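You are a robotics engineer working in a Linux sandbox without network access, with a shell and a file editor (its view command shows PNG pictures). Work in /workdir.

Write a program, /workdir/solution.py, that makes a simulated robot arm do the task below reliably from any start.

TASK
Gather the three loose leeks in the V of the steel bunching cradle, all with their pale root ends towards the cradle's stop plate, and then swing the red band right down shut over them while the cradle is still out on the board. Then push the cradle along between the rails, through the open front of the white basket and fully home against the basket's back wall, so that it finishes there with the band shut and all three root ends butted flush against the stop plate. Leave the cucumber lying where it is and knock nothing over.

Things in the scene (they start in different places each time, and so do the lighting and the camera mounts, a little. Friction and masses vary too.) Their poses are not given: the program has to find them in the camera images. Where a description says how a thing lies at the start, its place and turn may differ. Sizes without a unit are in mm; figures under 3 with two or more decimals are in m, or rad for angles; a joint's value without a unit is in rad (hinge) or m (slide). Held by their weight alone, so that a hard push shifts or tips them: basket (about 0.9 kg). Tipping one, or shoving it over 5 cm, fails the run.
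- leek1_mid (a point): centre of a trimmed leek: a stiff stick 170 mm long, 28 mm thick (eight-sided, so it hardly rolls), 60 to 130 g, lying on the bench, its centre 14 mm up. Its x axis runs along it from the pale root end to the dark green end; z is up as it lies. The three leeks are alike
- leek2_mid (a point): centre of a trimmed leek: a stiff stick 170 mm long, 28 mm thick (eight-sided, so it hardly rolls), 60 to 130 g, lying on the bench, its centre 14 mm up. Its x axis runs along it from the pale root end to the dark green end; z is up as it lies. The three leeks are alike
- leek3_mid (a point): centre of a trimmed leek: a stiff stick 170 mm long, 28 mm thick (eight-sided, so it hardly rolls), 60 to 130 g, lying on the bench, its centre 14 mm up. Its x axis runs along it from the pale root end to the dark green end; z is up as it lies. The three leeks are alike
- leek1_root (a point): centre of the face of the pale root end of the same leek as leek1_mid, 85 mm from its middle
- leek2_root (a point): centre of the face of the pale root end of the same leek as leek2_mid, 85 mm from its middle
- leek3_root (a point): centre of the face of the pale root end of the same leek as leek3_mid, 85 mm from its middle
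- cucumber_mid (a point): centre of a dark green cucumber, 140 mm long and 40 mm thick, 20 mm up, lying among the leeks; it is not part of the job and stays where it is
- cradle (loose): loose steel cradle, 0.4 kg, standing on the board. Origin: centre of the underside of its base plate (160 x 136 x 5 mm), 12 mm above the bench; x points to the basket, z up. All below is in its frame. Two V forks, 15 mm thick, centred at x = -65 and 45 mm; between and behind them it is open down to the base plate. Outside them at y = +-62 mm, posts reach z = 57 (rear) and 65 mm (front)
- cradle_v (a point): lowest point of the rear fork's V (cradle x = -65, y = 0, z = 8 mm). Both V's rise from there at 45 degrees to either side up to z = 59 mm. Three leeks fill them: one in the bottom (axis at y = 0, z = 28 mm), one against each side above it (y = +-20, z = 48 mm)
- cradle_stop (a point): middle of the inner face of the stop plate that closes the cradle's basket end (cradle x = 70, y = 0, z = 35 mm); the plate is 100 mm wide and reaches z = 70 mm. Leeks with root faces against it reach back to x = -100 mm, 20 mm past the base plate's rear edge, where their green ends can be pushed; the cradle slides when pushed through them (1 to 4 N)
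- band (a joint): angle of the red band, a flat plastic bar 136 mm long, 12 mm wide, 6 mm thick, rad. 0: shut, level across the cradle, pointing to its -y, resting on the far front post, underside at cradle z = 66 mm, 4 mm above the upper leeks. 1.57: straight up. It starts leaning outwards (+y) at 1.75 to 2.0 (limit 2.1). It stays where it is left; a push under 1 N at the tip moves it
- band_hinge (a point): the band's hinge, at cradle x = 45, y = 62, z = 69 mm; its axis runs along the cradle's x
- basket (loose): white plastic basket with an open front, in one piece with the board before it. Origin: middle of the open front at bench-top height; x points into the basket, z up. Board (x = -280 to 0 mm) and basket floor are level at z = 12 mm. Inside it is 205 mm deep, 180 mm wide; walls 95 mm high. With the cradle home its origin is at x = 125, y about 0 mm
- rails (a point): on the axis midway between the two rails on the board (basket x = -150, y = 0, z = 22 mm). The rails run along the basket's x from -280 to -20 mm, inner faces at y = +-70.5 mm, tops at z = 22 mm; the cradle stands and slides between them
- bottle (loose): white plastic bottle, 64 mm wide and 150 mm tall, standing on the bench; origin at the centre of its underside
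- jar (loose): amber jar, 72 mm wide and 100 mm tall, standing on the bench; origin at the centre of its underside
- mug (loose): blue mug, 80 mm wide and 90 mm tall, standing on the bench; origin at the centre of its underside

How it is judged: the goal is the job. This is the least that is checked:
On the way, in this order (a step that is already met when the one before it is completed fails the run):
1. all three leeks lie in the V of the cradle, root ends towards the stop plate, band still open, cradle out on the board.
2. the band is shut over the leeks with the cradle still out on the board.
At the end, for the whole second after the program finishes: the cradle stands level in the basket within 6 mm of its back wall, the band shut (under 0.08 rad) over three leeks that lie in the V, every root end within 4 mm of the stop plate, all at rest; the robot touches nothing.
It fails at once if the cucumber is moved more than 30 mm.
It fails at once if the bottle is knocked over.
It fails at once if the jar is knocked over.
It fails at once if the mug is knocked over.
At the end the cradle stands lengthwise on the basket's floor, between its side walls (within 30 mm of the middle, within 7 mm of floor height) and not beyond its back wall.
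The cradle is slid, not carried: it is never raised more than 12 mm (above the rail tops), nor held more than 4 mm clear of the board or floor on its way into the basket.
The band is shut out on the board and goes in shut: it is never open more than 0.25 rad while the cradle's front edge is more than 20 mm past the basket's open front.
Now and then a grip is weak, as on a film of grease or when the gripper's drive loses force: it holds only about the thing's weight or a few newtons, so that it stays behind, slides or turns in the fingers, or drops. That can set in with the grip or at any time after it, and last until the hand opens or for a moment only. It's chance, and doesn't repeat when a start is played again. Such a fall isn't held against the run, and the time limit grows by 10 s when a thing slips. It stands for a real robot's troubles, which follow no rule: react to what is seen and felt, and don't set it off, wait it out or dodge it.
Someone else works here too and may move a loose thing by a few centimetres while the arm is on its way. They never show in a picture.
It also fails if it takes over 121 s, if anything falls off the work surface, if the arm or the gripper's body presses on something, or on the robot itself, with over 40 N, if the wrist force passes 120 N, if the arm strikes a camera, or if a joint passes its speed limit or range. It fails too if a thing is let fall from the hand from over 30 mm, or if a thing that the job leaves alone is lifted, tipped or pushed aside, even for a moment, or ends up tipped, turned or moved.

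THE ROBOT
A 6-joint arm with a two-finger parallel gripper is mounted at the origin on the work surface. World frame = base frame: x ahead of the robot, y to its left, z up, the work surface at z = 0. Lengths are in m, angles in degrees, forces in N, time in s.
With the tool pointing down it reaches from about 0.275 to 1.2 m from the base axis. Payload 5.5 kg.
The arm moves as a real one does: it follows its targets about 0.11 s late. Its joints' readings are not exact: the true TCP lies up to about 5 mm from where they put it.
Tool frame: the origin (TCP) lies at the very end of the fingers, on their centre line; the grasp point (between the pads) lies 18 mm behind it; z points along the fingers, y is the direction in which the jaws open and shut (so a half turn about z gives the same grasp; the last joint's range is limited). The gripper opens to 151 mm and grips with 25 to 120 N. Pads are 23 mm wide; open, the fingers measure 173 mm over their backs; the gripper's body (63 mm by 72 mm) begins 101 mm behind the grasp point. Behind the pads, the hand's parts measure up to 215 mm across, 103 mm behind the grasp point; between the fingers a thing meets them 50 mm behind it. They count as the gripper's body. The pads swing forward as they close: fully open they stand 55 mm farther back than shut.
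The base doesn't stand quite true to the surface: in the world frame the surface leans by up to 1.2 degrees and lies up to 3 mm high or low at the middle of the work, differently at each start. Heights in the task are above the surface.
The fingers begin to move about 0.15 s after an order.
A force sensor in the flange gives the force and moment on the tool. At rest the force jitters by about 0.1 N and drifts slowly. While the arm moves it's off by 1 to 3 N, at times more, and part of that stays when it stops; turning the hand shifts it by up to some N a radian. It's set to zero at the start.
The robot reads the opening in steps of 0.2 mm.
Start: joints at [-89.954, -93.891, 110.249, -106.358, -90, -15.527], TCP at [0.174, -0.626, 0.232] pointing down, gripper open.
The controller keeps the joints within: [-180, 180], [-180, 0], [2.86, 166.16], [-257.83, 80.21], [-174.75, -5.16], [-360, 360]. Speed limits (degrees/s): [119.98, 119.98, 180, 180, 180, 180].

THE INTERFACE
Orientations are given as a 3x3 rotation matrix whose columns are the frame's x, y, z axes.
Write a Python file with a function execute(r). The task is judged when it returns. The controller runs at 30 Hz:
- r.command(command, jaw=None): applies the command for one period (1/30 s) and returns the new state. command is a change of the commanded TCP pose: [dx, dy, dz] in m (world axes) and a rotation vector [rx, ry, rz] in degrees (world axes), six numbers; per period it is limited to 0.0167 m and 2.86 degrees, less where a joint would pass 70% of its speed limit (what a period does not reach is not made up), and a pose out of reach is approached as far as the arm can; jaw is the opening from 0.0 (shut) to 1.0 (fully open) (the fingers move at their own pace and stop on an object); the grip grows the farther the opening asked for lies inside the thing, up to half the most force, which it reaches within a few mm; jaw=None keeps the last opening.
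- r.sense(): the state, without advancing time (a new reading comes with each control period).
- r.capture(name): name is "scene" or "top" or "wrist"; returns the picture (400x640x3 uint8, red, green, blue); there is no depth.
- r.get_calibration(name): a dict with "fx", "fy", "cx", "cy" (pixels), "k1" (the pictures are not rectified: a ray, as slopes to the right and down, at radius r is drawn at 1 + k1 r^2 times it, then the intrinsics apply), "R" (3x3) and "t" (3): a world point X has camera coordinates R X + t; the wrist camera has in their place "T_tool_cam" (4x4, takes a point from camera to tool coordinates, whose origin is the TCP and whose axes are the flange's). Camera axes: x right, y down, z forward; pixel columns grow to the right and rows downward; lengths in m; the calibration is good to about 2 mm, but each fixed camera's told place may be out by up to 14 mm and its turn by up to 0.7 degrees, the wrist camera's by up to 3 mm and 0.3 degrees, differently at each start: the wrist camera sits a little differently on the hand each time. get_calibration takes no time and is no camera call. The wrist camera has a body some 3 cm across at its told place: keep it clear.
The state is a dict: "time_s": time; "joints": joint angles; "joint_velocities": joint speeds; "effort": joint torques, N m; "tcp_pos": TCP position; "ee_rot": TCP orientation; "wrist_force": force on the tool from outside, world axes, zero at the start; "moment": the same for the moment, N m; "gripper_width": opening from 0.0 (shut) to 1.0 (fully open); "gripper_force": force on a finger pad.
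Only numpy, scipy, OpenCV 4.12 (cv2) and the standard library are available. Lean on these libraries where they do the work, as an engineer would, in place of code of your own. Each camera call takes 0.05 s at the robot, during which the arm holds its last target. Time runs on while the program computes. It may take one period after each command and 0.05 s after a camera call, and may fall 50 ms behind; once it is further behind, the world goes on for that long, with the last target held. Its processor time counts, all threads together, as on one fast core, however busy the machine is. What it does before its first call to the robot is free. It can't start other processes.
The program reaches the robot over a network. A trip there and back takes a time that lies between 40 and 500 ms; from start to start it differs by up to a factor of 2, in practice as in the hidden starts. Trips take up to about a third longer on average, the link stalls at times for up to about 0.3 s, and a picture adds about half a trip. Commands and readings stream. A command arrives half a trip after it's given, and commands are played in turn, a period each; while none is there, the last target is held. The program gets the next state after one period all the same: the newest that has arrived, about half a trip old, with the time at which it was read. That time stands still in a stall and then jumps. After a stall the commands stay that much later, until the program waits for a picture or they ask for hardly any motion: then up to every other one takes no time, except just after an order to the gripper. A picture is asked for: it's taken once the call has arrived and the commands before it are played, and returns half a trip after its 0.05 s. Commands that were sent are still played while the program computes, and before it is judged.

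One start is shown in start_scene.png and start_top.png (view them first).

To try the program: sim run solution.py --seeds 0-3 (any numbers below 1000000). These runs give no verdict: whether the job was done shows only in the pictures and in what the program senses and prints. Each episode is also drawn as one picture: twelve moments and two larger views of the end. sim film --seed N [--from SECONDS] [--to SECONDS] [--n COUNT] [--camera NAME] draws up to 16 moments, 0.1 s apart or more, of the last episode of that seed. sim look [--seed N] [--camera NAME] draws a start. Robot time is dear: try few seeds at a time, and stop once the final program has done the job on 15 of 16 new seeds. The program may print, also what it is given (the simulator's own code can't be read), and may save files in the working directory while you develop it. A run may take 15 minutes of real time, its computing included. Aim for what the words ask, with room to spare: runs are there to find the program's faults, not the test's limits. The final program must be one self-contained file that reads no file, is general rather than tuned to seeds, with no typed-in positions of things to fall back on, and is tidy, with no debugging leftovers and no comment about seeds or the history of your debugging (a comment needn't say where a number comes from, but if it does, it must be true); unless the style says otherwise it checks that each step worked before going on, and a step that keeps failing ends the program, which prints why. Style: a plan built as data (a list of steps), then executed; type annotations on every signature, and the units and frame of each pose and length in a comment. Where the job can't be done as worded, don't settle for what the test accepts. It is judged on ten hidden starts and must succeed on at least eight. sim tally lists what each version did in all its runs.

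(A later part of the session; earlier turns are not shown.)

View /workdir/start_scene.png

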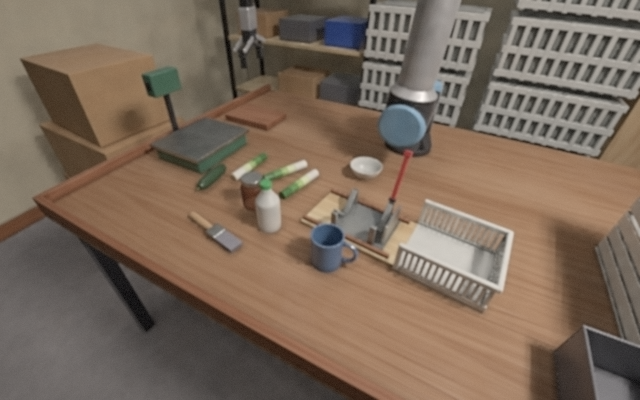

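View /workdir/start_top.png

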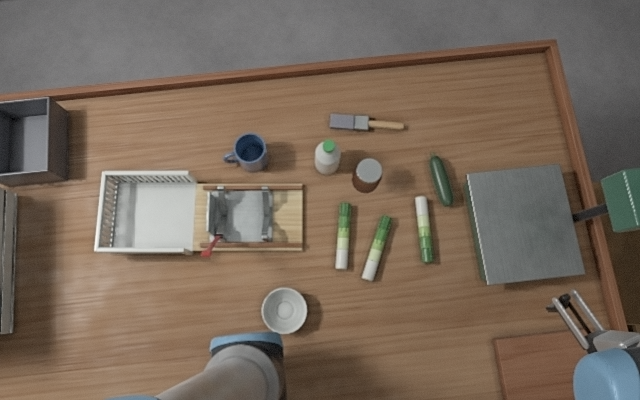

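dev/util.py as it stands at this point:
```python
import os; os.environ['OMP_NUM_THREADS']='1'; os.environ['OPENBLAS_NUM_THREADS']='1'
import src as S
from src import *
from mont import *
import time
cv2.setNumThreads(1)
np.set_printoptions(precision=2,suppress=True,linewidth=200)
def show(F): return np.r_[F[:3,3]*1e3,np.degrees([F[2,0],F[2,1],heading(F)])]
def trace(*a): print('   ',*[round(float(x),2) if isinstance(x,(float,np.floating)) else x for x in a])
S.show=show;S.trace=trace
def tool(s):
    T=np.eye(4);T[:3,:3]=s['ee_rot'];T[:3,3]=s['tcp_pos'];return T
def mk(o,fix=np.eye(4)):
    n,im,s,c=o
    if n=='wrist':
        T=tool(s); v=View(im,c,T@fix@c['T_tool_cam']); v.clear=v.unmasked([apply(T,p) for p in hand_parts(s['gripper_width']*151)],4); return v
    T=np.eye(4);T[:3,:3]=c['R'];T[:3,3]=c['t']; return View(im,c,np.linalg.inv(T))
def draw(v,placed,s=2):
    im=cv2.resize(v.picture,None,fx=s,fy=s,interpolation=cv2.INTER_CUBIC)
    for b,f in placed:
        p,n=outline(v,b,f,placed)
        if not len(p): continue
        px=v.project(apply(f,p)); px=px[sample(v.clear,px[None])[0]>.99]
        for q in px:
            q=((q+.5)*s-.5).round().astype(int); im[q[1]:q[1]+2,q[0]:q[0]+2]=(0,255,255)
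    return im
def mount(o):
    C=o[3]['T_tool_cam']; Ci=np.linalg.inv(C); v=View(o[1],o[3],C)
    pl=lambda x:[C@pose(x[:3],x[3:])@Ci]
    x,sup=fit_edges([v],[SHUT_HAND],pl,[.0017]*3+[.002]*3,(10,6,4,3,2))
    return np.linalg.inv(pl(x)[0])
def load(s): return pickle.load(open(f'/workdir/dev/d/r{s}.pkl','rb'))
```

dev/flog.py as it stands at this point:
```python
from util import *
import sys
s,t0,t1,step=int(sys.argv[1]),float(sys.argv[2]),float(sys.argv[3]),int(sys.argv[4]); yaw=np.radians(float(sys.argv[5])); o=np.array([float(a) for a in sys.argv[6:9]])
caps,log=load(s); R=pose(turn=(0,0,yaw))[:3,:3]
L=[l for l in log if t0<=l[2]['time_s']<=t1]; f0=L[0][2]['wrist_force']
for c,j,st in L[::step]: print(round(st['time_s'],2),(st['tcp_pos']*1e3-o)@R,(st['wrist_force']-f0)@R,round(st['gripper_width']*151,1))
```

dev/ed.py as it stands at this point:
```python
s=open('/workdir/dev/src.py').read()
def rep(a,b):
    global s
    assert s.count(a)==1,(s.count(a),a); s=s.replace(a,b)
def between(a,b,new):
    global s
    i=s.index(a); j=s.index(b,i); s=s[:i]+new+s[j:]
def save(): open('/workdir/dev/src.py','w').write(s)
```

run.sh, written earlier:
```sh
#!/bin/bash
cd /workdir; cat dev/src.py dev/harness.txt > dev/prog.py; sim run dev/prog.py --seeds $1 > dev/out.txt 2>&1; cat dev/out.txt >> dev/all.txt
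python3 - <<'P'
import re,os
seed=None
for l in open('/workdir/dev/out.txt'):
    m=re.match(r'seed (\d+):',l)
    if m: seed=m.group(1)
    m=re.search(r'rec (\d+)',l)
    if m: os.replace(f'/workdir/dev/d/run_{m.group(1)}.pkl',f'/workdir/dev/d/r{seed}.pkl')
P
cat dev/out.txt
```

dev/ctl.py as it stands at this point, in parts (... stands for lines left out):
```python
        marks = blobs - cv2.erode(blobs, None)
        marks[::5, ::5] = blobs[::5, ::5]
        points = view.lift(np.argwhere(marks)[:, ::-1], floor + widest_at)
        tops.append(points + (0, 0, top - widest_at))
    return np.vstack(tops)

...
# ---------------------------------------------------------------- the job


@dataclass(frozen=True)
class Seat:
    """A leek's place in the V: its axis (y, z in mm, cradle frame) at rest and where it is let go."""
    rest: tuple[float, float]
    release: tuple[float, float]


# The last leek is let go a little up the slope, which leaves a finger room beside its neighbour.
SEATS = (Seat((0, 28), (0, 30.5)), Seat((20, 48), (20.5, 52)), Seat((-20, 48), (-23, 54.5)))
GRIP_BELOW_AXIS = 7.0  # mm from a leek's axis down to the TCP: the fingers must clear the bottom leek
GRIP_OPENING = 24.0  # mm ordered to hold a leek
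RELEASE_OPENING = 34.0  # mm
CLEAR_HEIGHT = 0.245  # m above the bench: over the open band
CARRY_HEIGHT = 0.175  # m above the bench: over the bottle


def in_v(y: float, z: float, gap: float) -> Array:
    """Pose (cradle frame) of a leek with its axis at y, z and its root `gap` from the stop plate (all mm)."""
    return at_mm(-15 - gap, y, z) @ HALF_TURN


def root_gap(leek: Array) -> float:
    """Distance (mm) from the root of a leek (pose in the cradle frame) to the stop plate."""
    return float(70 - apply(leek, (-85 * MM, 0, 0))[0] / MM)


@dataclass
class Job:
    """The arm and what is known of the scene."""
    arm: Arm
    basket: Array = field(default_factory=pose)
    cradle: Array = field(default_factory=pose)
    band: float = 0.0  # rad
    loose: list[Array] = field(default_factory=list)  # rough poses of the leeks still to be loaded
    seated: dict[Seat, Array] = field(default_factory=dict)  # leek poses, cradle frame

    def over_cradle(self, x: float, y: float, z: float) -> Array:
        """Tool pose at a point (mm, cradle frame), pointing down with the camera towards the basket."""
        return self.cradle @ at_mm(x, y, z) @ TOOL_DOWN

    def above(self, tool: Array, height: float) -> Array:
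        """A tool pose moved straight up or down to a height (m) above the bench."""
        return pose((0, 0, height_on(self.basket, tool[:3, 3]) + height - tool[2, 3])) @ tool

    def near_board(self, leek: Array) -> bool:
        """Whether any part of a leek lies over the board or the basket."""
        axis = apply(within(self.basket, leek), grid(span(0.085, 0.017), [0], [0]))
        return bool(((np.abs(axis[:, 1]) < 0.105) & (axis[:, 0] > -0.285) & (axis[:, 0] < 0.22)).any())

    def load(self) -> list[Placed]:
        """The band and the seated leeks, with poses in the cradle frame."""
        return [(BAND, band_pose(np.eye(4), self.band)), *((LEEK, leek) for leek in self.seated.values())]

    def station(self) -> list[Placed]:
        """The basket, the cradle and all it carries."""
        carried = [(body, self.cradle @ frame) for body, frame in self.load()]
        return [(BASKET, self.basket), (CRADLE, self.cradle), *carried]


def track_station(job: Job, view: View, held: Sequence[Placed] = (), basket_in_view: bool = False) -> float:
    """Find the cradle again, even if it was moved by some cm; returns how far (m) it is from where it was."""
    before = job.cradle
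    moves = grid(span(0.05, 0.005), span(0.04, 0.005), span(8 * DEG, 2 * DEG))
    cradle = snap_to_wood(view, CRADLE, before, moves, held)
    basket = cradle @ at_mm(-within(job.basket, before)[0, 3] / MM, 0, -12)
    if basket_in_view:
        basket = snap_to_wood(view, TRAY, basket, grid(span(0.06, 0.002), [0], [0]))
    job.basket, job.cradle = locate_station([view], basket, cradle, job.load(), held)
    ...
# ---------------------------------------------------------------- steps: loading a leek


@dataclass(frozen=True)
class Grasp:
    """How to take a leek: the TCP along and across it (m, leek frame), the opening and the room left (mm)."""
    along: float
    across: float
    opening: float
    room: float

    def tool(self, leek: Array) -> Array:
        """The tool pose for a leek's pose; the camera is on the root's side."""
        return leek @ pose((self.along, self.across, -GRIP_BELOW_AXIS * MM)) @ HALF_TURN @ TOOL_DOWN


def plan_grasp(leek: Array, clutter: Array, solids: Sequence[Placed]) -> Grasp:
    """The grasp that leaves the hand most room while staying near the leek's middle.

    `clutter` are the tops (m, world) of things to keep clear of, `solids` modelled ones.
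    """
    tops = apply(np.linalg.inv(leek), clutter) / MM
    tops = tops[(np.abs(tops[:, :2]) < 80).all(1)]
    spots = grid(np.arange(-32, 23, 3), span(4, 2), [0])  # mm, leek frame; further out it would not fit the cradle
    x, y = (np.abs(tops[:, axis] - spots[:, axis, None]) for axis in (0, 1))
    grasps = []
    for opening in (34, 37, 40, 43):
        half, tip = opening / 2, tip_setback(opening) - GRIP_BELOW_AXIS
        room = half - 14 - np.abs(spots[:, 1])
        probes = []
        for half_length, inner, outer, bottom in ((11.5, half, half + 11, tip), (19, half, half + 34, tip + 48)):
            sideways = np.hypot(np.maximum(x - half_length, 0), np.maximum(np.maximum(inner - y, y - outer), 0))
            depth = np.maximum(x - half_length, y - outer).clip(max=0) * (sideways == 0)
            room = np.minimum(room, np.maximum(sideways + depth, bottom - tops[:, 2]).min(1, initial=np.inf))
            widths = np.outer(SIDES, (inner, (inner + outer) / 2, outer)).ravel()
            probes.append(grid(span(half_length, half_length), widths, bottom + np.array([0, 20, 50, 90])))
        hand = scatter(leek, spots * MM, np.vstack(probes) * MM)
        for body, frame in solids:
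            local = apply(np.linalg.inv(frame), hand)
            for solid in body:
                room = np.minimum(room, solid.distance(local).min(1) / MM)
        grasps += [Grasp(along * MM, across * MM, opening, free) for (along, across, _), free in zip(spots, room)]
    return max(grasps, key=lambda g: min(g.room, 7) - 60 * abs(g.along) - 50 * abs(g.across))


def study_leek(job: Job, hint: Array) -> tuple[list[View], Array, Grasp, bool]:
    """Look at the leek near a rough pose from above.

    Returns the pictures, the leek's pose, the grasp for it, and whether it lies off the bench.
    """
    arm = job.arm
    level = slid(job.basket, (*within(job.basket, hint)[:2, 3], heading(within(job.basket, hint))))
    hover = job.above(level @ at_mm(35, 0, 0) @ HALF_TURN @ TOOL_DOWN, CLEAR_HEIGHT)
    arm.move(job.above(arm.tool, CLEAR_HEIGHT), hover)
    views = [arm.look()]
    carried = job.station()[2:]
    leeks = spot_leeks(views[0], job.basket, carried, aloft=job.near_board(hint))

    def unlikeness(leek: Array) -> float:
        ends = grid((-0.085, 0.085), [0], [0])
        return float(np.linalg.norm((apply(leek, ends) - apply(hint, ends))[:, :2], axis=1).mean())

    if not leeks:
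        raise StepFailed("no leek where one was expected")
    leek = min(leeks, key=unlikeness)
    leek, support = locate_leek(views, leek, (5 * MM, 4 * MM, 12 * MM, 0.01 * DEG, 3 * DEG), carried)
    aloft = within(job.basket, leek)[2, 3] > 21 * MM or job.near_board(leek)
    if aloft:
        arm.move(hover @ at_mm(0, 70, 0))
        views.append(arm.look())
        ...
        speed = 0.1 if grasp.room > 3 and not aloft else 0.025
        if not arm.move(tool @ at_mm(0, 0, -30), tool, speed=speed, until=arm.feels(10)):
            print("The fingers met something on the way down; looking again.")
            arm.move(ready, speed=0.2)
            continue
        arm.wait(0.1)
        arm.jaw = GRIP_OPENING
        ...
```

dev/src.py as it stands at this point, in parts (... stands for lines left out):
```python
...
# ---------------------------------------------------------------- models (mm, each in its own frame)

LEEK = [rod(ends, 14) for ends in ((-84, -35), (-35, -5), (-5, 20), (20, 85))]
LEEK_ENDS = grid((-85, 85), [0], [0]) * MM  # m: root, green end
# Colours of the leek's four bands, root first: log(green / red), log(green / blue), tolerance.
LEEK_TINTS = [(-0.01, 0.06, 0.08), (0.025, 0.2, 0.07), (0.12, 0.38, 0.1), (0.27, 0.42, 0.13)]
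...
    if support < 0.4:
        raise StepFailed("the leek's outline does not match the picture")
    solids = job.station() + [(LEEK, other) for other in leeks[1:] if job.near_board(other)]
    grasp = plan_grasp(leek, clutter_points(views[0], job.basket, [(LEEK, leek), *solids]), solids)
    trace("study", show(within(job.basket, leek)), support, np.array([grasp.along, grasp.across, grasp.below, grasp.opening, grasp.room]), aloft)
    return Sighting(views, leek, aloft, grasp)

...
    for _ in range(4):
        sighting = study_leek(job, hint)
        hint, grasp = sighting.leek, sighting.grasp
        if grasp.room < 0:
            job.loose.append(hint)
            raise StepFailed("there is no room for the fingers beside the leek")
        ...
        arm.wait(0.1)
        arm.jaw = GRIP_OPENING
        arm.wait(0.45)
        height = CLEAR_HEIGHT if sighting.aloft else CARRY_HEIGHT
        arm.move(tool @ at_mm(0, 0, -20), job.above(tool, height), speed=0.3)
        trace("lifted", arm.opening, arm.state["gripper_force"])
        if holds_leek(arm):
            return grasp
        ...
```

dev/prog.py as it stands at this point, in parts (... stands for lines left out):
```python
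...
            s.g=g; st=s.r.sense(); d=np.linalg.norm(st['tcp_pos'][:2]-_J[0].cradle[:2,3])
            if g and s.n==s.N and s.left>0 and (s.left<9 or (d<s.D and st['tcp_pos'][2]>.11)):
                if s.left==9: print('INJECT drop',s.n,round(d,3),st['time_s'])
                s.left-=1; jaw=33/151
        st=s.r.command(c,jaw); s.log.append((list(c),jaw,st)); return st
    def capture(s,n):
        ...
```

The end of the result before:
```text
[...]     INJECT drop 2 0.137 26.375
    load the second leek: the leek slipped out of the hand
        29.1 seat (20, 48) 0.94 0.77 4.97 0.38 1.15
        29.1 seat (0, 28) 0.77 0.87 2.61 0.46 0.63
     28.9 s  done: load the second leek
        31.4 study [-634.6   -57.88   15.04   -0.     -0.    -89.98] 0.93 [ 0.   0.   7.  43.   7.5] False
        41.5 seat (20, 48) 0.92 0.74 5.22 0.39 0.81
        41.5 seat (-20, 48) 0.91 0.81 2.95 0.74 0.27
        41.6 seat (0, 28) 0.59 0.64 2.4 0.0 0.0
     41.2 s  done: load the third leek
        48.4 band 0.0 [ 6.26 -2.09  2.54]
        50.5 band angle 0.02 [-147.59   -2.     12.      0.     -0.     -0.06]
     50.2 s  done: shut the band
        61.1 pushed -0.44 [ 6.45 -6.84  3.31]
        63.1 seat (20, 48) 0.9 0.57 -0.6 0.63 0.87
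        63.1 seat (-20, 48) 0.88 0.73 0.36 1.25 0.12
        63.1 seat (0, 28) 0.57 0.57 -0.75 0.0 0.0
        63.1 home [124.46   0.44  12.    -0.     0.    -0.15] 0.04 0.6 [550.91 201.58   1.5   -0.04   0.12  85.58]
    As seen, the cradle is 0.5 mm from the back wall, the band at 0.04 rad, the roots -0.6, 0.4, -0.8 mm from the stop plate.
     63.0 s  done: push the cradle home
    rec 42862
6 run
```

```bash
cd /workdir/dev; python3 -c "
from util import *
for s in (9,13,12):
    caps,log=load(s); F=np.array([l[2]['wrist_force'] for l in log]); T=[l[2]['time_s'] for l in log]
    from scipy.ndimage import median_filter
    d=np.linalg.norm(F-median_filter(F,(41,1)),axis=1); print(s,[(round(T[i],1),(F[i]-F[i-15]).round(),round(log[i][2]['tcp_pos'][2]*1e3)) for i in range(15,len(d)-1) if d[i]>8 and d[i]==d[i-10:i+10].max()])
caps,log=load(8); print([(i,c[0],round(c[2]['time_s'],1)) for i,c in enumerate(caps)])
up=lambda i:cv2.resize(caps[i][1],None,fx=1.5,fy=1.5,interpolation=cv2.INTER_CUBIC)
mont([up(i) for i in (16,17,18,19)])"
```

View /workdir/m.png

```text
9 [(12.1, array([-0.,  1.,  8.]), 11), (17.1, array([-7.,  1., 22.]), 35), (27.8, array([-7.,  8., 29.]), 13), (43.3, array([-14.,   1.,  34.]), 60), (53.0, array([-4.,  0., 12.]), 81)]
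13 [(11.7, array([-2., -0., 15.]), 12), (16.7, array([-11.,   0.,  39.]), 39), (24.3, array([-10.,   8.,  30.]), 12), (34.5, array([-1., -1.,  8.]), 10), (39.3, array([-9.,  0., 12.]), 61), (48.8, array([-5.,  0., 11.]), 85)]
12 [(11.0, array([ 0., -1., 14.]), 12), (15.6, array([-9.,  1., 24.]), 36), (22.6, array([-3.,  1., 13.]), 11), (34.5, array([-1., -1., 12.]), 13), (46.5, array([-4.,  1., 11.]), 84)]
[(0, 'top', 0.3), (1, 'wrist', 1.0), (2, 'wrist', 4.1), (3, 'wrist', 5.6), (4, 'wrist', 7.9), (5, 'wrist', 9.3), (6, 'wrist', 10.8), (7, 'wrist', 12.3), (8, 'wrist', 16.6), (9, 'wrist', 20.3), (10, 'wrist', 22.8), (11, 'wrist', 24.2), (12, 'wrist', 28.8), (13, 'wrist', 32.3), (14, 'wrist', 34.8), (15, 'wrist', 36.3), (16, 'wrist', 40.9), (17, 'wrist', 42.1), (18, 'top', 43.0), (19, 'wrist', 44.1), (20, 'wrist', 45.3), (21, 'wrist', 46.9), (22, 'top', 47.6), (23, 'wrist', 48.7), (24, 'wrist', 49.8), (25, 'wrist', 51.3), (26, 'top', 52.0), (27, 'wrist', 53.2), (28, 'wrist', 54.4), (29, 'wrist', 55.9), (30, 'top', 56.4), (31, 'wrist', 57.5), (32, 'wrist', 58.7), (33, 'wrist', 60.4), (34, 'top', 61.0), (35, 'wrist', 62.1), (36, 'wrist', 63.2), (37, 'wrist', 64.8), (38, 'top', 65.6)]
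```

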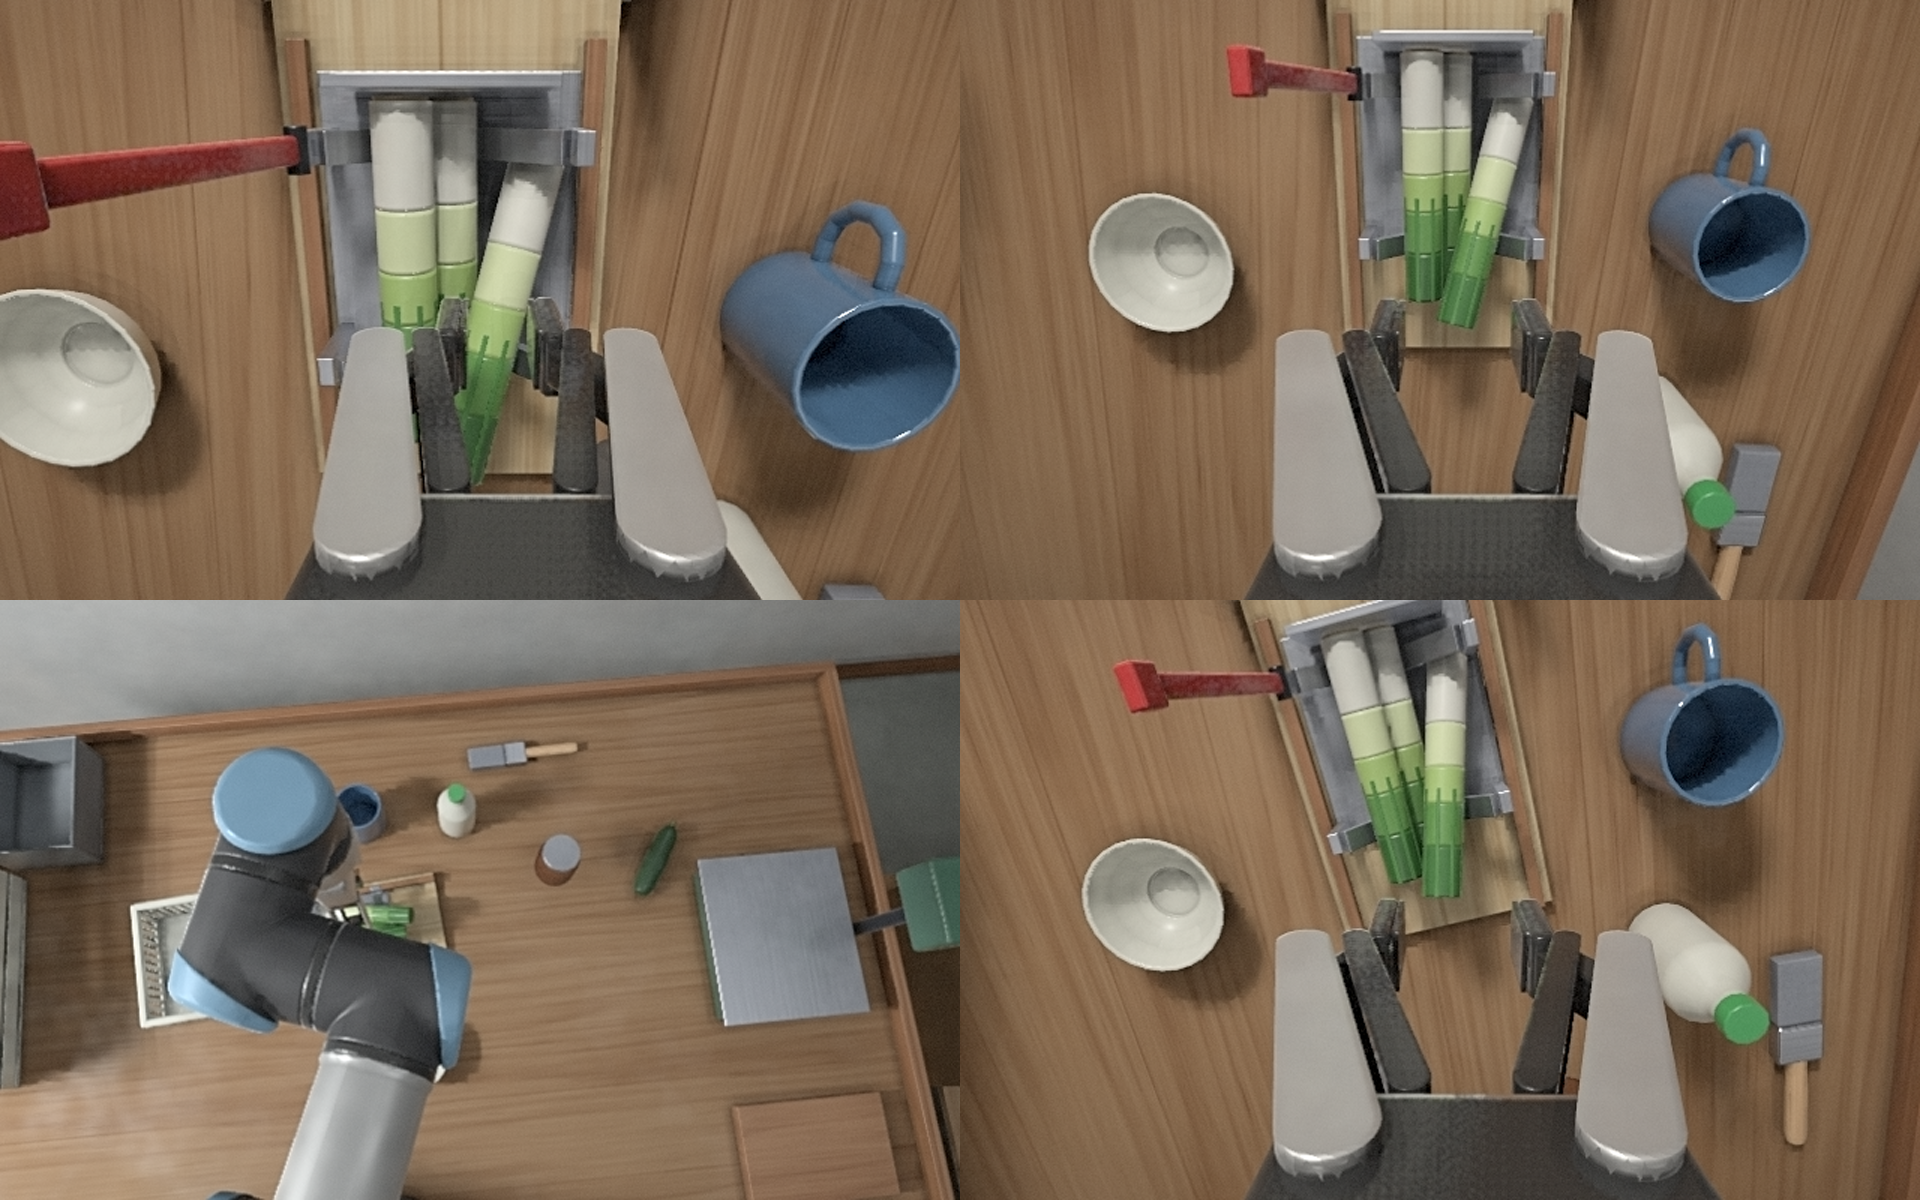

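```bash
cd /workdir/dev; grep -A45 "^seed 13" out.txt | grep -E "final|close|in hand|study"; grep -A45 "^seed 12" out.txt | grep -E "final|close|in hand|study"; python3 flog.py 13 23.5 24.9 2 85.07 0 0 0; echo; python3 flog.py 13 15.8 17.5 2 85.07 537.5 51.8 13.6
```

```text
        8.7 study [-383.57   -1.67   16.96   -0.     -0.    -90.53] 0.95 [ 0.   0.   7.  43.   7.5] False
        10.3 close [-0.29  0.43  0.09 -0.   -0.   -0.39] 0.89 0.89
        10.3 final [-383.14   -1.38   16.96   -0.     -0.    -90.94]
        14.8 in hand [-0.23 -0.13 -1.14 -1.96  0.    0.16] 0.85 0.85 0.85 25.23
        21.1 study [-469.64   44.     16.81    0.     -0.     81.52] 0.88 [ 0.   0.   7.  43.   7.5] False
        22.9 close [-0.13 -1.44 -0.37 -0.    0.    0.04] 0.88 0.86
        22.9 final [-468.24   43.64   16.58    0.     -0.     81.56]
        31.4 study [-634.6   -57.88   15.04   -0.     -0.    -89.98] 0.93 [ 0.   0.   7.  43.   7.5] False
        33.1 close [-0.3   0.57 -0.13 -0.    0.   -0.31] 0.9 0.92
        33.1 final [-634.07  -57.54   15.11   -0.     -0.    -90.34]
        37.6 in hand [ 0.09 -0.22 -0.84 -1.38  0.    0.09] 0.84 0.85 0.8 25.23
        8.2 study [-365.73  -17.54   14.93   -0.     -0.    -99.32] 0.94 [ 0.   0.   7.  43.   7.5] False
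        9.7 close [-0.88  1.21 -0.06 -0.    0.   -0.16] 0.88 0.95
        9.7 final [-364.38  -16.94   14.51   -0.      0.    -99.46]
        13.9 in hand [-0.8  -0.37  0.21 -1.07  0.   -0.07] 0.75 0.76 0.84 25.23
        19.7 study [-441.93   34.87   11.59    0.     -0.     99.3 ] 0.83 [ 0.   0.   7.  43.   7.5] False
        21.2 close [-0.49 -0.54  1.47 -0.   -0.    0.05] 0.85 0.86
        21.2 final [-441.3    34.44   13.17   -0.      0.     99.36]
        25.4 in hand [-0.34 -0.39  0.62 -0.76  0.    0.04] 0.75 0.76 0.71 25.23
        31.6 study [-503.99    8.69   12.75    0.      0.    -79.14] 0.97 [ 0.   0.   7.  43.   7.5] False
        33.1 close [-0.61  1.48  0.64 -0.   -0.   -0.28] 0.86 0.92
        33.1 final [-502.67    9.48   13.08   -0.     -0.    -79.48]
23.52 [-224.86 -491.59   46.33] [0. 0. 0.] 42.9
23.58 [-224.31 -491.42   43.14] [ 0.25  0.07 -1.56] 42.9
23.65 [-224.15 -491.43   41.25] [ 0.03 -0.44 -0.18] 42.9
23.69 [-224.24 -491.58   39.7 ] [ 0.03 -0.36  0.01] 42.9
23.71 [-224.27 -491.62   38.87] [ 0.03 -0.82  0.23] 42.9
23.71 [-224.27 -491.62   38.87] [ 0.03 -0.82  0.23] 42.9
23.89 [-224.21 -491.52   26.03] [-0.07  0.65 -0.48] 42.9
23.96 [-224.2  -491.49   21.04] [ 0.41  0.08 -0.63] 42.9
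24.03 [-224.15 -491.41   15.71] [ 0.57 -0.64 -1.32] 42.9
24.1 [-224.02 -491.25   12.7 ] [ 0.55 -0.25 -1.46] 42.9
24.17 [-224.02 -491.26   11.67] [ 0.56  0.29 -0.96] 42.9
24.23 [-224.1  -491.35   11.48] [ 0.5  -0.33 -0.97] 41.6
24.3 [-224.15 -491.4    11.48] [ 0.38 -0.16 -0.84] 31.4
24.37 [-224.55 -491.78   11.92] [0.99 1.36 6.44] 25.2
24.44 [-224.54 -491.78   11.92] [0.75 1.02 6.4 ] 25.2
24.48 [-224.54 -491.78   11.92] [0.58 0.84 6.43] 25.2
24.54 [-224.54 -491.78   11.92] [0.62 1.1  6.28] 25.2
24.65 [-224.27 -491.53   12.24] [ 0.31 -0.57 -2.85] 25.2
24.72 [-223.82 -491.04   15.58] [-0.39 -0.49 -4.8 ] 25.2
24.78 [-223.61 -490.81   25.35] [-0.12 -0.24 -4.39] 25.2
24.83 [-223.69 -490.92   36.8 ] [ 0.49 -0.19 -2.1 ] 25.2
24.9 [-224.   -491.28   55.04] [ 0.34 -0.69 -1.15] 25.2

15.82 [-21.21  -0.45  64.27] [0. 0. 0.] 25.2
15.92 [-20.88  -0.26  50.93] [ 0.35  0.   -2.14] 25.2
16.0 [-20.65   0.15  43.48] [ 0.66  0.44 -2.56] 25.2
16.07 [-20.5    0.12  41.08] [ 0.04 -0.14 -0.71] 25.2
16.12 [-20.22  -0.11  39.52] [ 0.31 -0.34 -0.42] 25.2
16.19 [-19.74  -0.2   37.48] [ 0.39 -0.12 -1.27] 25.2
16.26 [-19.23  -0.2   35.42] [ 0.19  0.19 -0.88] 25.2
16.33 [-18.62  -0.2   32.99] [ 0.3  -0.23 -0.94] 25.2
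16.4 [-18.07  -0.19  30.77] [ 0.43 -0.04 -0.69] 25.2
16.47 [-17.51  -0.19  28.52] [ 0.29 -0.03 -0.49] 25.2
16.52 [-17.09  -0.18  26.83] [ 0.78  0.31 -0.26] 25.2
16.58 [-16.7   -0.36  25.06] [-0.64 11.28 37.37] 25.2
16.66 [-16.67  -1.63  25.03] [-0.04 10.32 37.94] 25.2
16.73 [-16.65  -1.93  25.03] [-0.36 10.38 37.38] 25.2
16.8 [-16.6   -1.91  24.88] [-0.02 -3.71  3.14] 27.9
16.81 [-16.57  -1.82  24.74] [ 0.24 -0.61  0.76] 29.0
16.86 [-16.28  -0.8   23.78] [ 0.62  0.12 -0.39] 33.9
16.97 [-16.18  -0.3   23.25] [ 0.   -0.29  0.46] 34.1
17.06 [-16.18  -0.28  23.21] [ 0.12 -0.39  0.49] 34.1
17.12 [-16.18  -0.26  23.29] [ 0.01 -0.4   0.04] 34.1
17.18 [-16.15  -0.07  24.43] [ 0.61  0.32 -1.16] 34.1
17.23 [-16.13   0.03  26.44] [0.5  0.74 0.48] 34.1
17.29 [-16.15  -0.09  30.64] [ 0.42 -0.17 -0.45] 34.1
17.41 [-16.16  -0.28  41.36] [ 0.21 -0.33  0.76] 34.1
17.43 [-16.17  -0.37  42.8 ] [ 0.3  -0.09  1.34] 34.1
17.48 [-16.2   -0.66  46.37] [ 0.34 -0.21  1.56] 34.1
```

```bash
cd /workdir/dev; python3 - <<'E'
from ed import *
rep("Seat((0, 28), (0, 30.5)), Seat((20, 48), (20.5, 52)), Seat((-20, 48), (-23, 54.5))","Seat((0, 28), (0, 34)), Seat((20, 48), (21, 55)), Seat((-20, 48), (-23, 57.5))")
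between("@dataclass(frozen=True)\nclass Grasp","@dataclass(frozen=True)\nclass Sighting",'''@dataclass(frozen=True)
class Grasp:
    """How to take a leek. Lengths are in mm, in the leek's frame turned by `roll` (rad) about its axis."""
    roll: float
    along: float  # this and the next two place the TCP
    across: float
    below: float
    opening: float
    room: float  # between the hand and the nearest thing, the leek included

    def tool(self, leek: Array) -> Array:
        """The tool pose for a leek's pose; the camera is on the root's side."""
        return leek @ pose(turn=(self.roll, 0, 0)) @ at_mm(self.along, self.across, -self.below) @ HALF_TURN @ TOOL_DOWN

    @property
    def in_hand(self) -> Array:
        """The leek's pose in the tool frame once the fingers have centred and squared it."""
        return np.linalg.inv(at_mm(self.along, 0, -self.below) @ HALF_TURN @ TOOL_DOWN)

    @property
    def fits_cradle(self) -> bool:
        """Whether the leek is held well, and so that the fingers will pass between the forks."""
        return -33 <= self.along <= 22 and self.below > 3


def plan_grasp(leek: Array, clutter: Array, solids: Sequence[Placed], may_roll: bool) -> Grasp:
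    """The grasp that leaves the hand most room while staying near the leek's middle.

    `clutter` are the tops (m, world) of things to keep clear of, `solids` modelled ones.
    """
    near = [(solid, np.linalg.inv(frame)) for body, frame in solids for solid in body
            if solid.distance(apply(within(frame, leek), LEEK_AXIS)).min() < 0.07]

    def grasps(alongs: Array, roll: float, below: float, opening: float) -> list[Grasp]:
        frame = leek @ pose(turn=(roll, 0, 0))
        tops = apply(np.linalg.inv(frame), clutter) / MM
        tops = tops[(np.abs(tops[:, :2]) < (110, 70)).all(1)]
        spots = grid(alongs, span(4, 2), [0])  # mm, in `frame`
        x, y = (np.abs(tops[:, axis] - spots[:, axis, None]) for axis in (0, 1))
        half, tip = opening / 2, tip_setback(opening) - below
        room = half - 14 - np.abs(spots[:, 1])
        probes = []
        for depth, outer, bottom in ((11.5, half + 11, tip), (19, half + 34, tip + 48)):  # fingers, links
            beyond = np.stack([x - depth, np.maximum(half - y, y - outer)])
            sideways = np.hypot(*beyond.clip(min=0)) + np.maximum(x - depth, y - outer).clip(max=0) * (y > half)
            room = np.minimum(room, np.maximum(sideways, bottom - tops[:, 2]).min(1, initial=np.inf))
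            widths = np.outer(SIDES, (half, (half + outer) / 2, outer)).ravel()
            probes.append(grid(span(depth, depth), widths, bottom + np.array([0, 20, 50, 90])))
        hand = scatter(frame, spots * MM, np.vstack(probes) * MM)
        for solid, inverse in near:
            room = np.minimum(room, solid.distance(apply(inverse, hand)).min(1) / MM)
        return [Grasp(roll, along, across, below, opening, free) for (along, across, _), free in zip(spots, room)]

    def merit(grasp: Grasp) -> float:
        return (min(grasp.room, 7) - 0.03 * abs(grasp.along) - 0.05 * abs(grasp.across) - 2 * abs(grasp.roll)
                - 0.3 * (GRIP_BELOW_AXIS - grasp.below) - (0 if grasp.fits_cradle else 1))

    usual = grid([0], [GRIP_BELOW_AXIS], (34, 37, 40, 43))
    options = [grasp for way in usual for grasp in grasps(np.arange(-33, 22, 3), *way)]
    if max(grasp.room for grasp in options) < 2.5:
        awkward = grid(span(25 * DEG * may_roll, 25 * DEG), (GRIP_BELOW_AXIS, 3.5, 1), (34, 39))
        options += [grasp for way in awkward for grasp in grasps(span(72, 6), *way)]
    return max([grasp for grasp in options if grasp.room > 1] or options, key=merit)


''')
rep("LEEK_ENDS = grid","LEEK_AXIS = grid(span(85, 17), [0], [0]) * MM  # m: points along it\nLEEK_ENDS = grid")
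rep("apply(within(self.basket, leek), grid(span(0.085, 0.017), [0], [0]))","apply(within(self.basket, leek), LEEK_AXIS)")
rep("[(LEEK, leek), *solids]), solids)","[(LEEK, leek), *solids]), solids, aloft)")
rep("np.array([grasp.along,","np.array([grasp.roll, grasp.along,")
rep("        tops.append(points + (0, 0, top - widest_at))","        tops += [points, points + (0, 0, top - widest_at)]")
rep("if grasp.room < 0:","if grasp.room < (-1.5 if sighting.aloft else 0):  # other leeks give way a little")
rep("""        height = CLEAR_HEIGHT if sighting.aloft else CARRY_HEIGHT
        arm.move(tool @ at_mm(0, 0, -20), job.above(tool, height), speed=0.3)
""","""        if abs(leek[2, 0]) > 0.1:  # a slanting leek's low end may be under a fork: draw it out first
            arm.move(pose(np.sign(leek[2, 0]) * 25 * MM * leek[:3, 0] + (0, 0, 4 * MM)) @ tool, speed=0.05)
        height = CLEAR_HEIGHT if sighting.aloft else CARRY_HEIGHT
        arm.move(job.above(arm.tool, height), speed=0.15 if sighting.aloft else 0.3)
""")
rep("""            arm.move(ready, speed=0.2)
            continue""","""            arm.move(tool @ at_mm(0, 0, -42), speed=0.2)
            continue""")
save()
h=open('harness.txt').read()
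h=h.replace("jaw=33/151","jaw=60/151 if s.left>5 else 40/151")
open('harness.txt','w').write(h)
E
cat > t12.py <<'E'
from util import *
C=pose([.5267,.0337,.01286],(0,0,94.66*DEG)); j=Job(None); j.cradle=C; j.basket=C@at_mm(116.4,0,-12); j.band=1.77; j.seated={x:in_v(*x.rest,3) for x in SEATS[:2]}
leek=j.basket@at_mm(-154.7,-26,54.7)@pose(turn=(0,0,164.8*DEG))@pose(turn=(0,-18*DEG,0)); print(show(within(j.basket,leek)))
t=time.time(); print(plan_grasp(leek,np.zeros((0,3)),j.station(),True),time.time()-t)
E
python3 t12.py; ./run.sh 14-19 "(0.17,0.33)" | grep -v -E "lifted 25|drawn|track|in hand|done: (find|cal|surv)|seat|mount|overview|survey|close|final"
```

```text
[-154.7   -26.     54.7    17.71    0.    164.8 ]
Grasp(roll=np.float64(-0.4363323129985824), along=np.float64(-6.0), across=np.float64(0.0), below=np.float64(3.5), opening=np.float64(39.0), room=np.float64(5.5)) 3.084275722503662
seed 14: ran (76.97 s, 3.98 s of it while the program computed)
  peaks (forces smoothed over 0.04 s; joint_speed as a share of its limit): {'wrist_N': 12.05, 'joint_speed': 0.58}
  printed:
        9.0 study [-331.32  125.86   14.73   -0.      0.    -95.26] 0.93 [ 0.   0.   0.   7.  43.   7.5] False
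     18.8 s  done: load the first leek
        21.1 study [-464.96   89.16   13.96   -0.     -0.   -111.43] 0.89 [ 0.   0.   0.   7.  43.   7.5] False
     30.6 s  done: load the second leek
        33.5 study [-534.67  146.51   14.16    0.      0.     65.33] 0.84 [ 0.   0.   0.   7.  43.   7.5] False
    INJECT drop 3 0.174 38.825
    load the third leek: the leek slipped out of the hand
     41.4 s  done: load the third leek
        48.7 band 0.0 [-0.25  1.04  2.76]
        50.7 band angle 0.01 [-124.54    0.02   12.      0.      0.      0.17]
     50.4 s  done: shut the band
        60.7 pushed -0.08 [ 1.44 -3.25  1.06]
        62.6 home [123.73  -0.4   12.    -0.     0.    -0.19] 0.2 0.53 [575.65 152.5   -2.65  -1.04  -0.54  95.78]
    push the cradle home: the cradle is 1.3 mm from the back wall, the band at 0.20 rad, the roots -0.5, -0.7, -0.2 mm from the stop plate
        66.9 pushed -0.96 [ 0.73 -1.61  0.03]
        69.0 home [123.77  -0.37  12.    -0.    -0.    -0.17] 0.25 0.47 [575.02 156.06  -2.72  -1.04  -0.55  95.67]
    push the cradle home: the cradle is 1.2 mm from the back wall, the band at 0.25 rad, the roots -0.4, -0.7, 0.0 mm from the stop plate
        73.5 pushed -1.01 [ 0.9  -2.44  0.06]
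        75.5 home [123.44  -0.27  12.    -0.    -0.    -0.37] 0.22 0.52 [574.91 159.51  -2.78  -1.04  -0.55  95.58]
    push the cradle home: the cradle is 1.6 mm from the back wall, the band at 0.22 rad, the roots -0.6, -1.2, 0.0 mm from the stop plate
    Stopped: could not push the cradle home in 3 attempts.
    rec 72004
seed 15: ran (65.47 s, 3.44 s of it while the program computed)
  peaks (forces smoothed over 0.04 s; joint_speed as a share of its limit): {'wrist_N': 13.11, 'joint_speed': 0.58}
  printed:
        8.6 study [-414.8   -10.81   13.01   -0.      0.   -108.71] 0.93 [ 0.   0.   0.   7.  43.   7.5] False
     18.5 s  done: load the first leek
        21.0 study [-508.26   -8.12   12.25   -0.     -0.    -94.36] 0.89 [ 0.   0.   0.   7.  43.   7.5] False
     30.8 s  done: load the second leek
        33.7 study [-574.84   40.21   10.21   -0.     -0.     78.51] 0.85 [ 0.   0.   0.   7.  43.   7.5] False
    INJECT drop 3 0.19 39.1667
    load the third leek: the leek slipped out of the hand
     41.7 s  done: load the third leek
        48.6 band 0.01 [-4.4  -4.02  3.1 ]
        50.8 band angle 0.04 [-128.07   -0.97   12.      0.      0.     -0.2 ]
     50.5 s  done: shut the band
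        61.8 pushed -0.35 [-3.49 -9.31  2.46]
        63.9 home [125.07  -0.53  12.     0.     0.     0.18] -0.04 0.36 [567.2  145.67   0.09  -0.11  -0.01  81.91]
    As seen, the cradle is -0.1 mm from the back wall, the band at -0.04 rad, the roots 1.2, 1.2, 0.0 mm from the stop plate.
     63.9 s  done: push the cradle home
    rec 61057
seed 16: stopped at 36.55 s: the force at the wrist passed 120 N (36.55 s, 2.46 s of it while the program computed)
  peaks (forces smoothed over 0.04 s; joint_speed as a share of its limit): {'wrist_N': 123.05, 'joint_speed': 0.59}; upsets: ['leek1 was moved 20 mm at 9.7 s']
  printed:
        8.8 study [-441.18   11.37   12.11    0.      0.     97.37] 0.85 [ 0.   0.   0.   7.  43.   7.5] False
     18.5 s  done: load the first leek
        21.2 study [-514.61   90.02   13.35   -0.     -0.    -89.61] 0.98 [ 0.   0.   0.   7.  43.   7.5] False
     31.0 s  done: load the second leek
        33.8 study [-669.84   48.35   11.43   -0.      0.    -97.56] 0.97 [ 0.  72.   0.   7.  39.   5.5] False
seed 17: ran (85.32 s, 5.33 s of it while the program computed)
  peaks (forces smoothed over 0.04 s; joint_speed as a share of its limit): {'wrist_N': 13.74, 'joint_speed': 0.57}
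  printed:
        8.4 study [-356.35    9.65   14.74   -0.      0.     92.82] 0.92 [ 0.   0.   0.   7.  43.   7.5] False
     18.2 s  done: load the first leek
        20.5 study [-440.33  -64.47   12.37   -0.      0.   -103.04] 0.9 [ 0.   0.   0.   7.  43.   7.5] False
    INJECT drop 2 0.28 24.95
    load the second leek: the leek slipped out of the hand
        28.6 stock 0 [array([-297.69,   74.19,   14.  ,   -0.  ,   -0.  ,  176.  ]), array([-634.87,   18.99,   14.  ,   -0.  ,   -0.  , -108.  ])]
    load the second leek: 1 leeks lie in the V, not 2
        31.7 study [-311.23   56.51   19.45   -6.61   -0.87  173.51] 0.79 [ 0.   0.   0.   7.  43.   7.5] True
     49.1 s  done: load the second leek
        51.5 study [-654.65    6.46   12.36    0.      0.   -107.41] 0.9 [ 0.   0.   0.   7.  43.   7.5] False
     61.5 s  done: load the third leek
        69.2 band -0.0 [-0.52 -4.55  2.91]
        71.6 band angle 0.0 [-128.81   -1.3    12.      0.      0.     -0.73]
     70.9 s  done: shut the band
        81.7 pushed -0.02 [  0.4  -10.86   2.67]
        83.8 home [123.84  -1.97  12.     0.     0.     0.06] 0.03 0.58 [501.47 170.05   6.28   0.39  -0.41  87.39]
    As seen, the cradle is 1.2 mm from the back wall, the band at 0.03 rad, the roots -0.9, -0.1, 0.3 mm from the stop plate.
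     83.7 s  done: push the cradle home
    rec 41737
seed 18: ran (67.75 s, 3.99 s of it while the program computed)
  peaks (forces smoothed over 0.04 s; joint_speed as a share of its limit): {'wrist_N': 9.23, 'joint_speed': 0.59}; upsets: ['leek1 was moved 35 mm at 8.7 s']
  printed:
        8.0 study [-436.     -6.19   14.14    0.      0.     89.8 ] 0.87 [ 0.   0.   0.   7.  43.   7.5] False
     17.6 s  done: load the first leek
        20.0 study [-502.22  -76.09   13.04   -0.      0.   -100.17] 0.94 [ 0.   0.   0.   7.  43.   7.5] False
        23.5 lifted 23.9 0.0
    The leek stayed behind; trying again.
        24.7 study [-502.16  -76.13   13.47   -0.      0.   -100.18] 0.92 [ 0.   0.   0.   7.  43.   7.5] False
     34.0 s  done: load the second leek
        36.4 study [-688.68  -31.19   12.51   -0.      0.   -115.46] 0.9 [ 0.   0.   0.   7.  43.   7.5] False
     46.0 s  done: load the third leek
        52.9 band 0.01 [ 3.75 -4.25  2.5 ]
        54.9 band angle -0.01 [-112.43   -0.28   12.     -0.      0.      0.03]
     54.6 s  done: shut the band
        64.3 pushed -0.07 [ 4.27 -8.68  2.13]
        66.2 home [124.33   0.83  12.    -0.     0.     0.08] 0.07 0.52 [518.96 194.73   1.53  -0.33  -1.    82.29]
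    As seen, the cradle is 0.7 mm from the back wall, the band at 0.07 rad, the roots 0.6, 0.5, -1.0 mm from the stop plate.
     66.2 s  done: push the cradle home
    rec 53646
seed 19: ran (61.63 s, 3.5 s of it while the program computed)
  peaks (forces smoothed over 0.04 s; joint_speed as a share of its limit): {'wrist_N': 9.25, 'joint_speed': 0.59}
  printed:
        8.2 study [-407.5    47.7    16.52   -0.      0.    -94.07] 0.85 [ 0.   0.   0.   7.  43.   7.5] False
     17.6 s  done: load the first leek
        20.0 study [-531.08   54.08   15.66   -0.     -0.   -102.82] 0.79 [ 0.   0.   0.   7.  43.   7.5] False
     29.2 s  done: load the second leek
        31.9 study [-663.49   68.66   15.19   -0.     -0.     76.22] 0.93 [ 0.   0.   0.   7.  43.   7.5] False
        35.5 lifted 26.33 25.02
    INJECT drop 3 0.172 36.9333
    load the third leek: the leek slipped out of the hand
     39.2 s  done: load the third leek
        46.1 band 0.01 [-2.34 -1.82  2.41]
        48.1 band angle 0.01 [-139.17    0.74   12.     -0.      0.      0.02]
     47.8 s  done: shut the band
        58.2 pushed -0.03 [-1.42 -6.74  1.56]
        60.1 home [124.32  -0.7   12.     0.     0.     0.03] 0.05 0.7 [586.73 155.95   2.77   0.29  -0.77  81.99]
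    As seen, the cradle is 0.7 mm from the back wall, the band at 0.05 rad, the roots -0.6, 0.6, 0.0 mm from the stop plate.
     60.1 s  done: push the cradle home
    rec 46659
6 run
```

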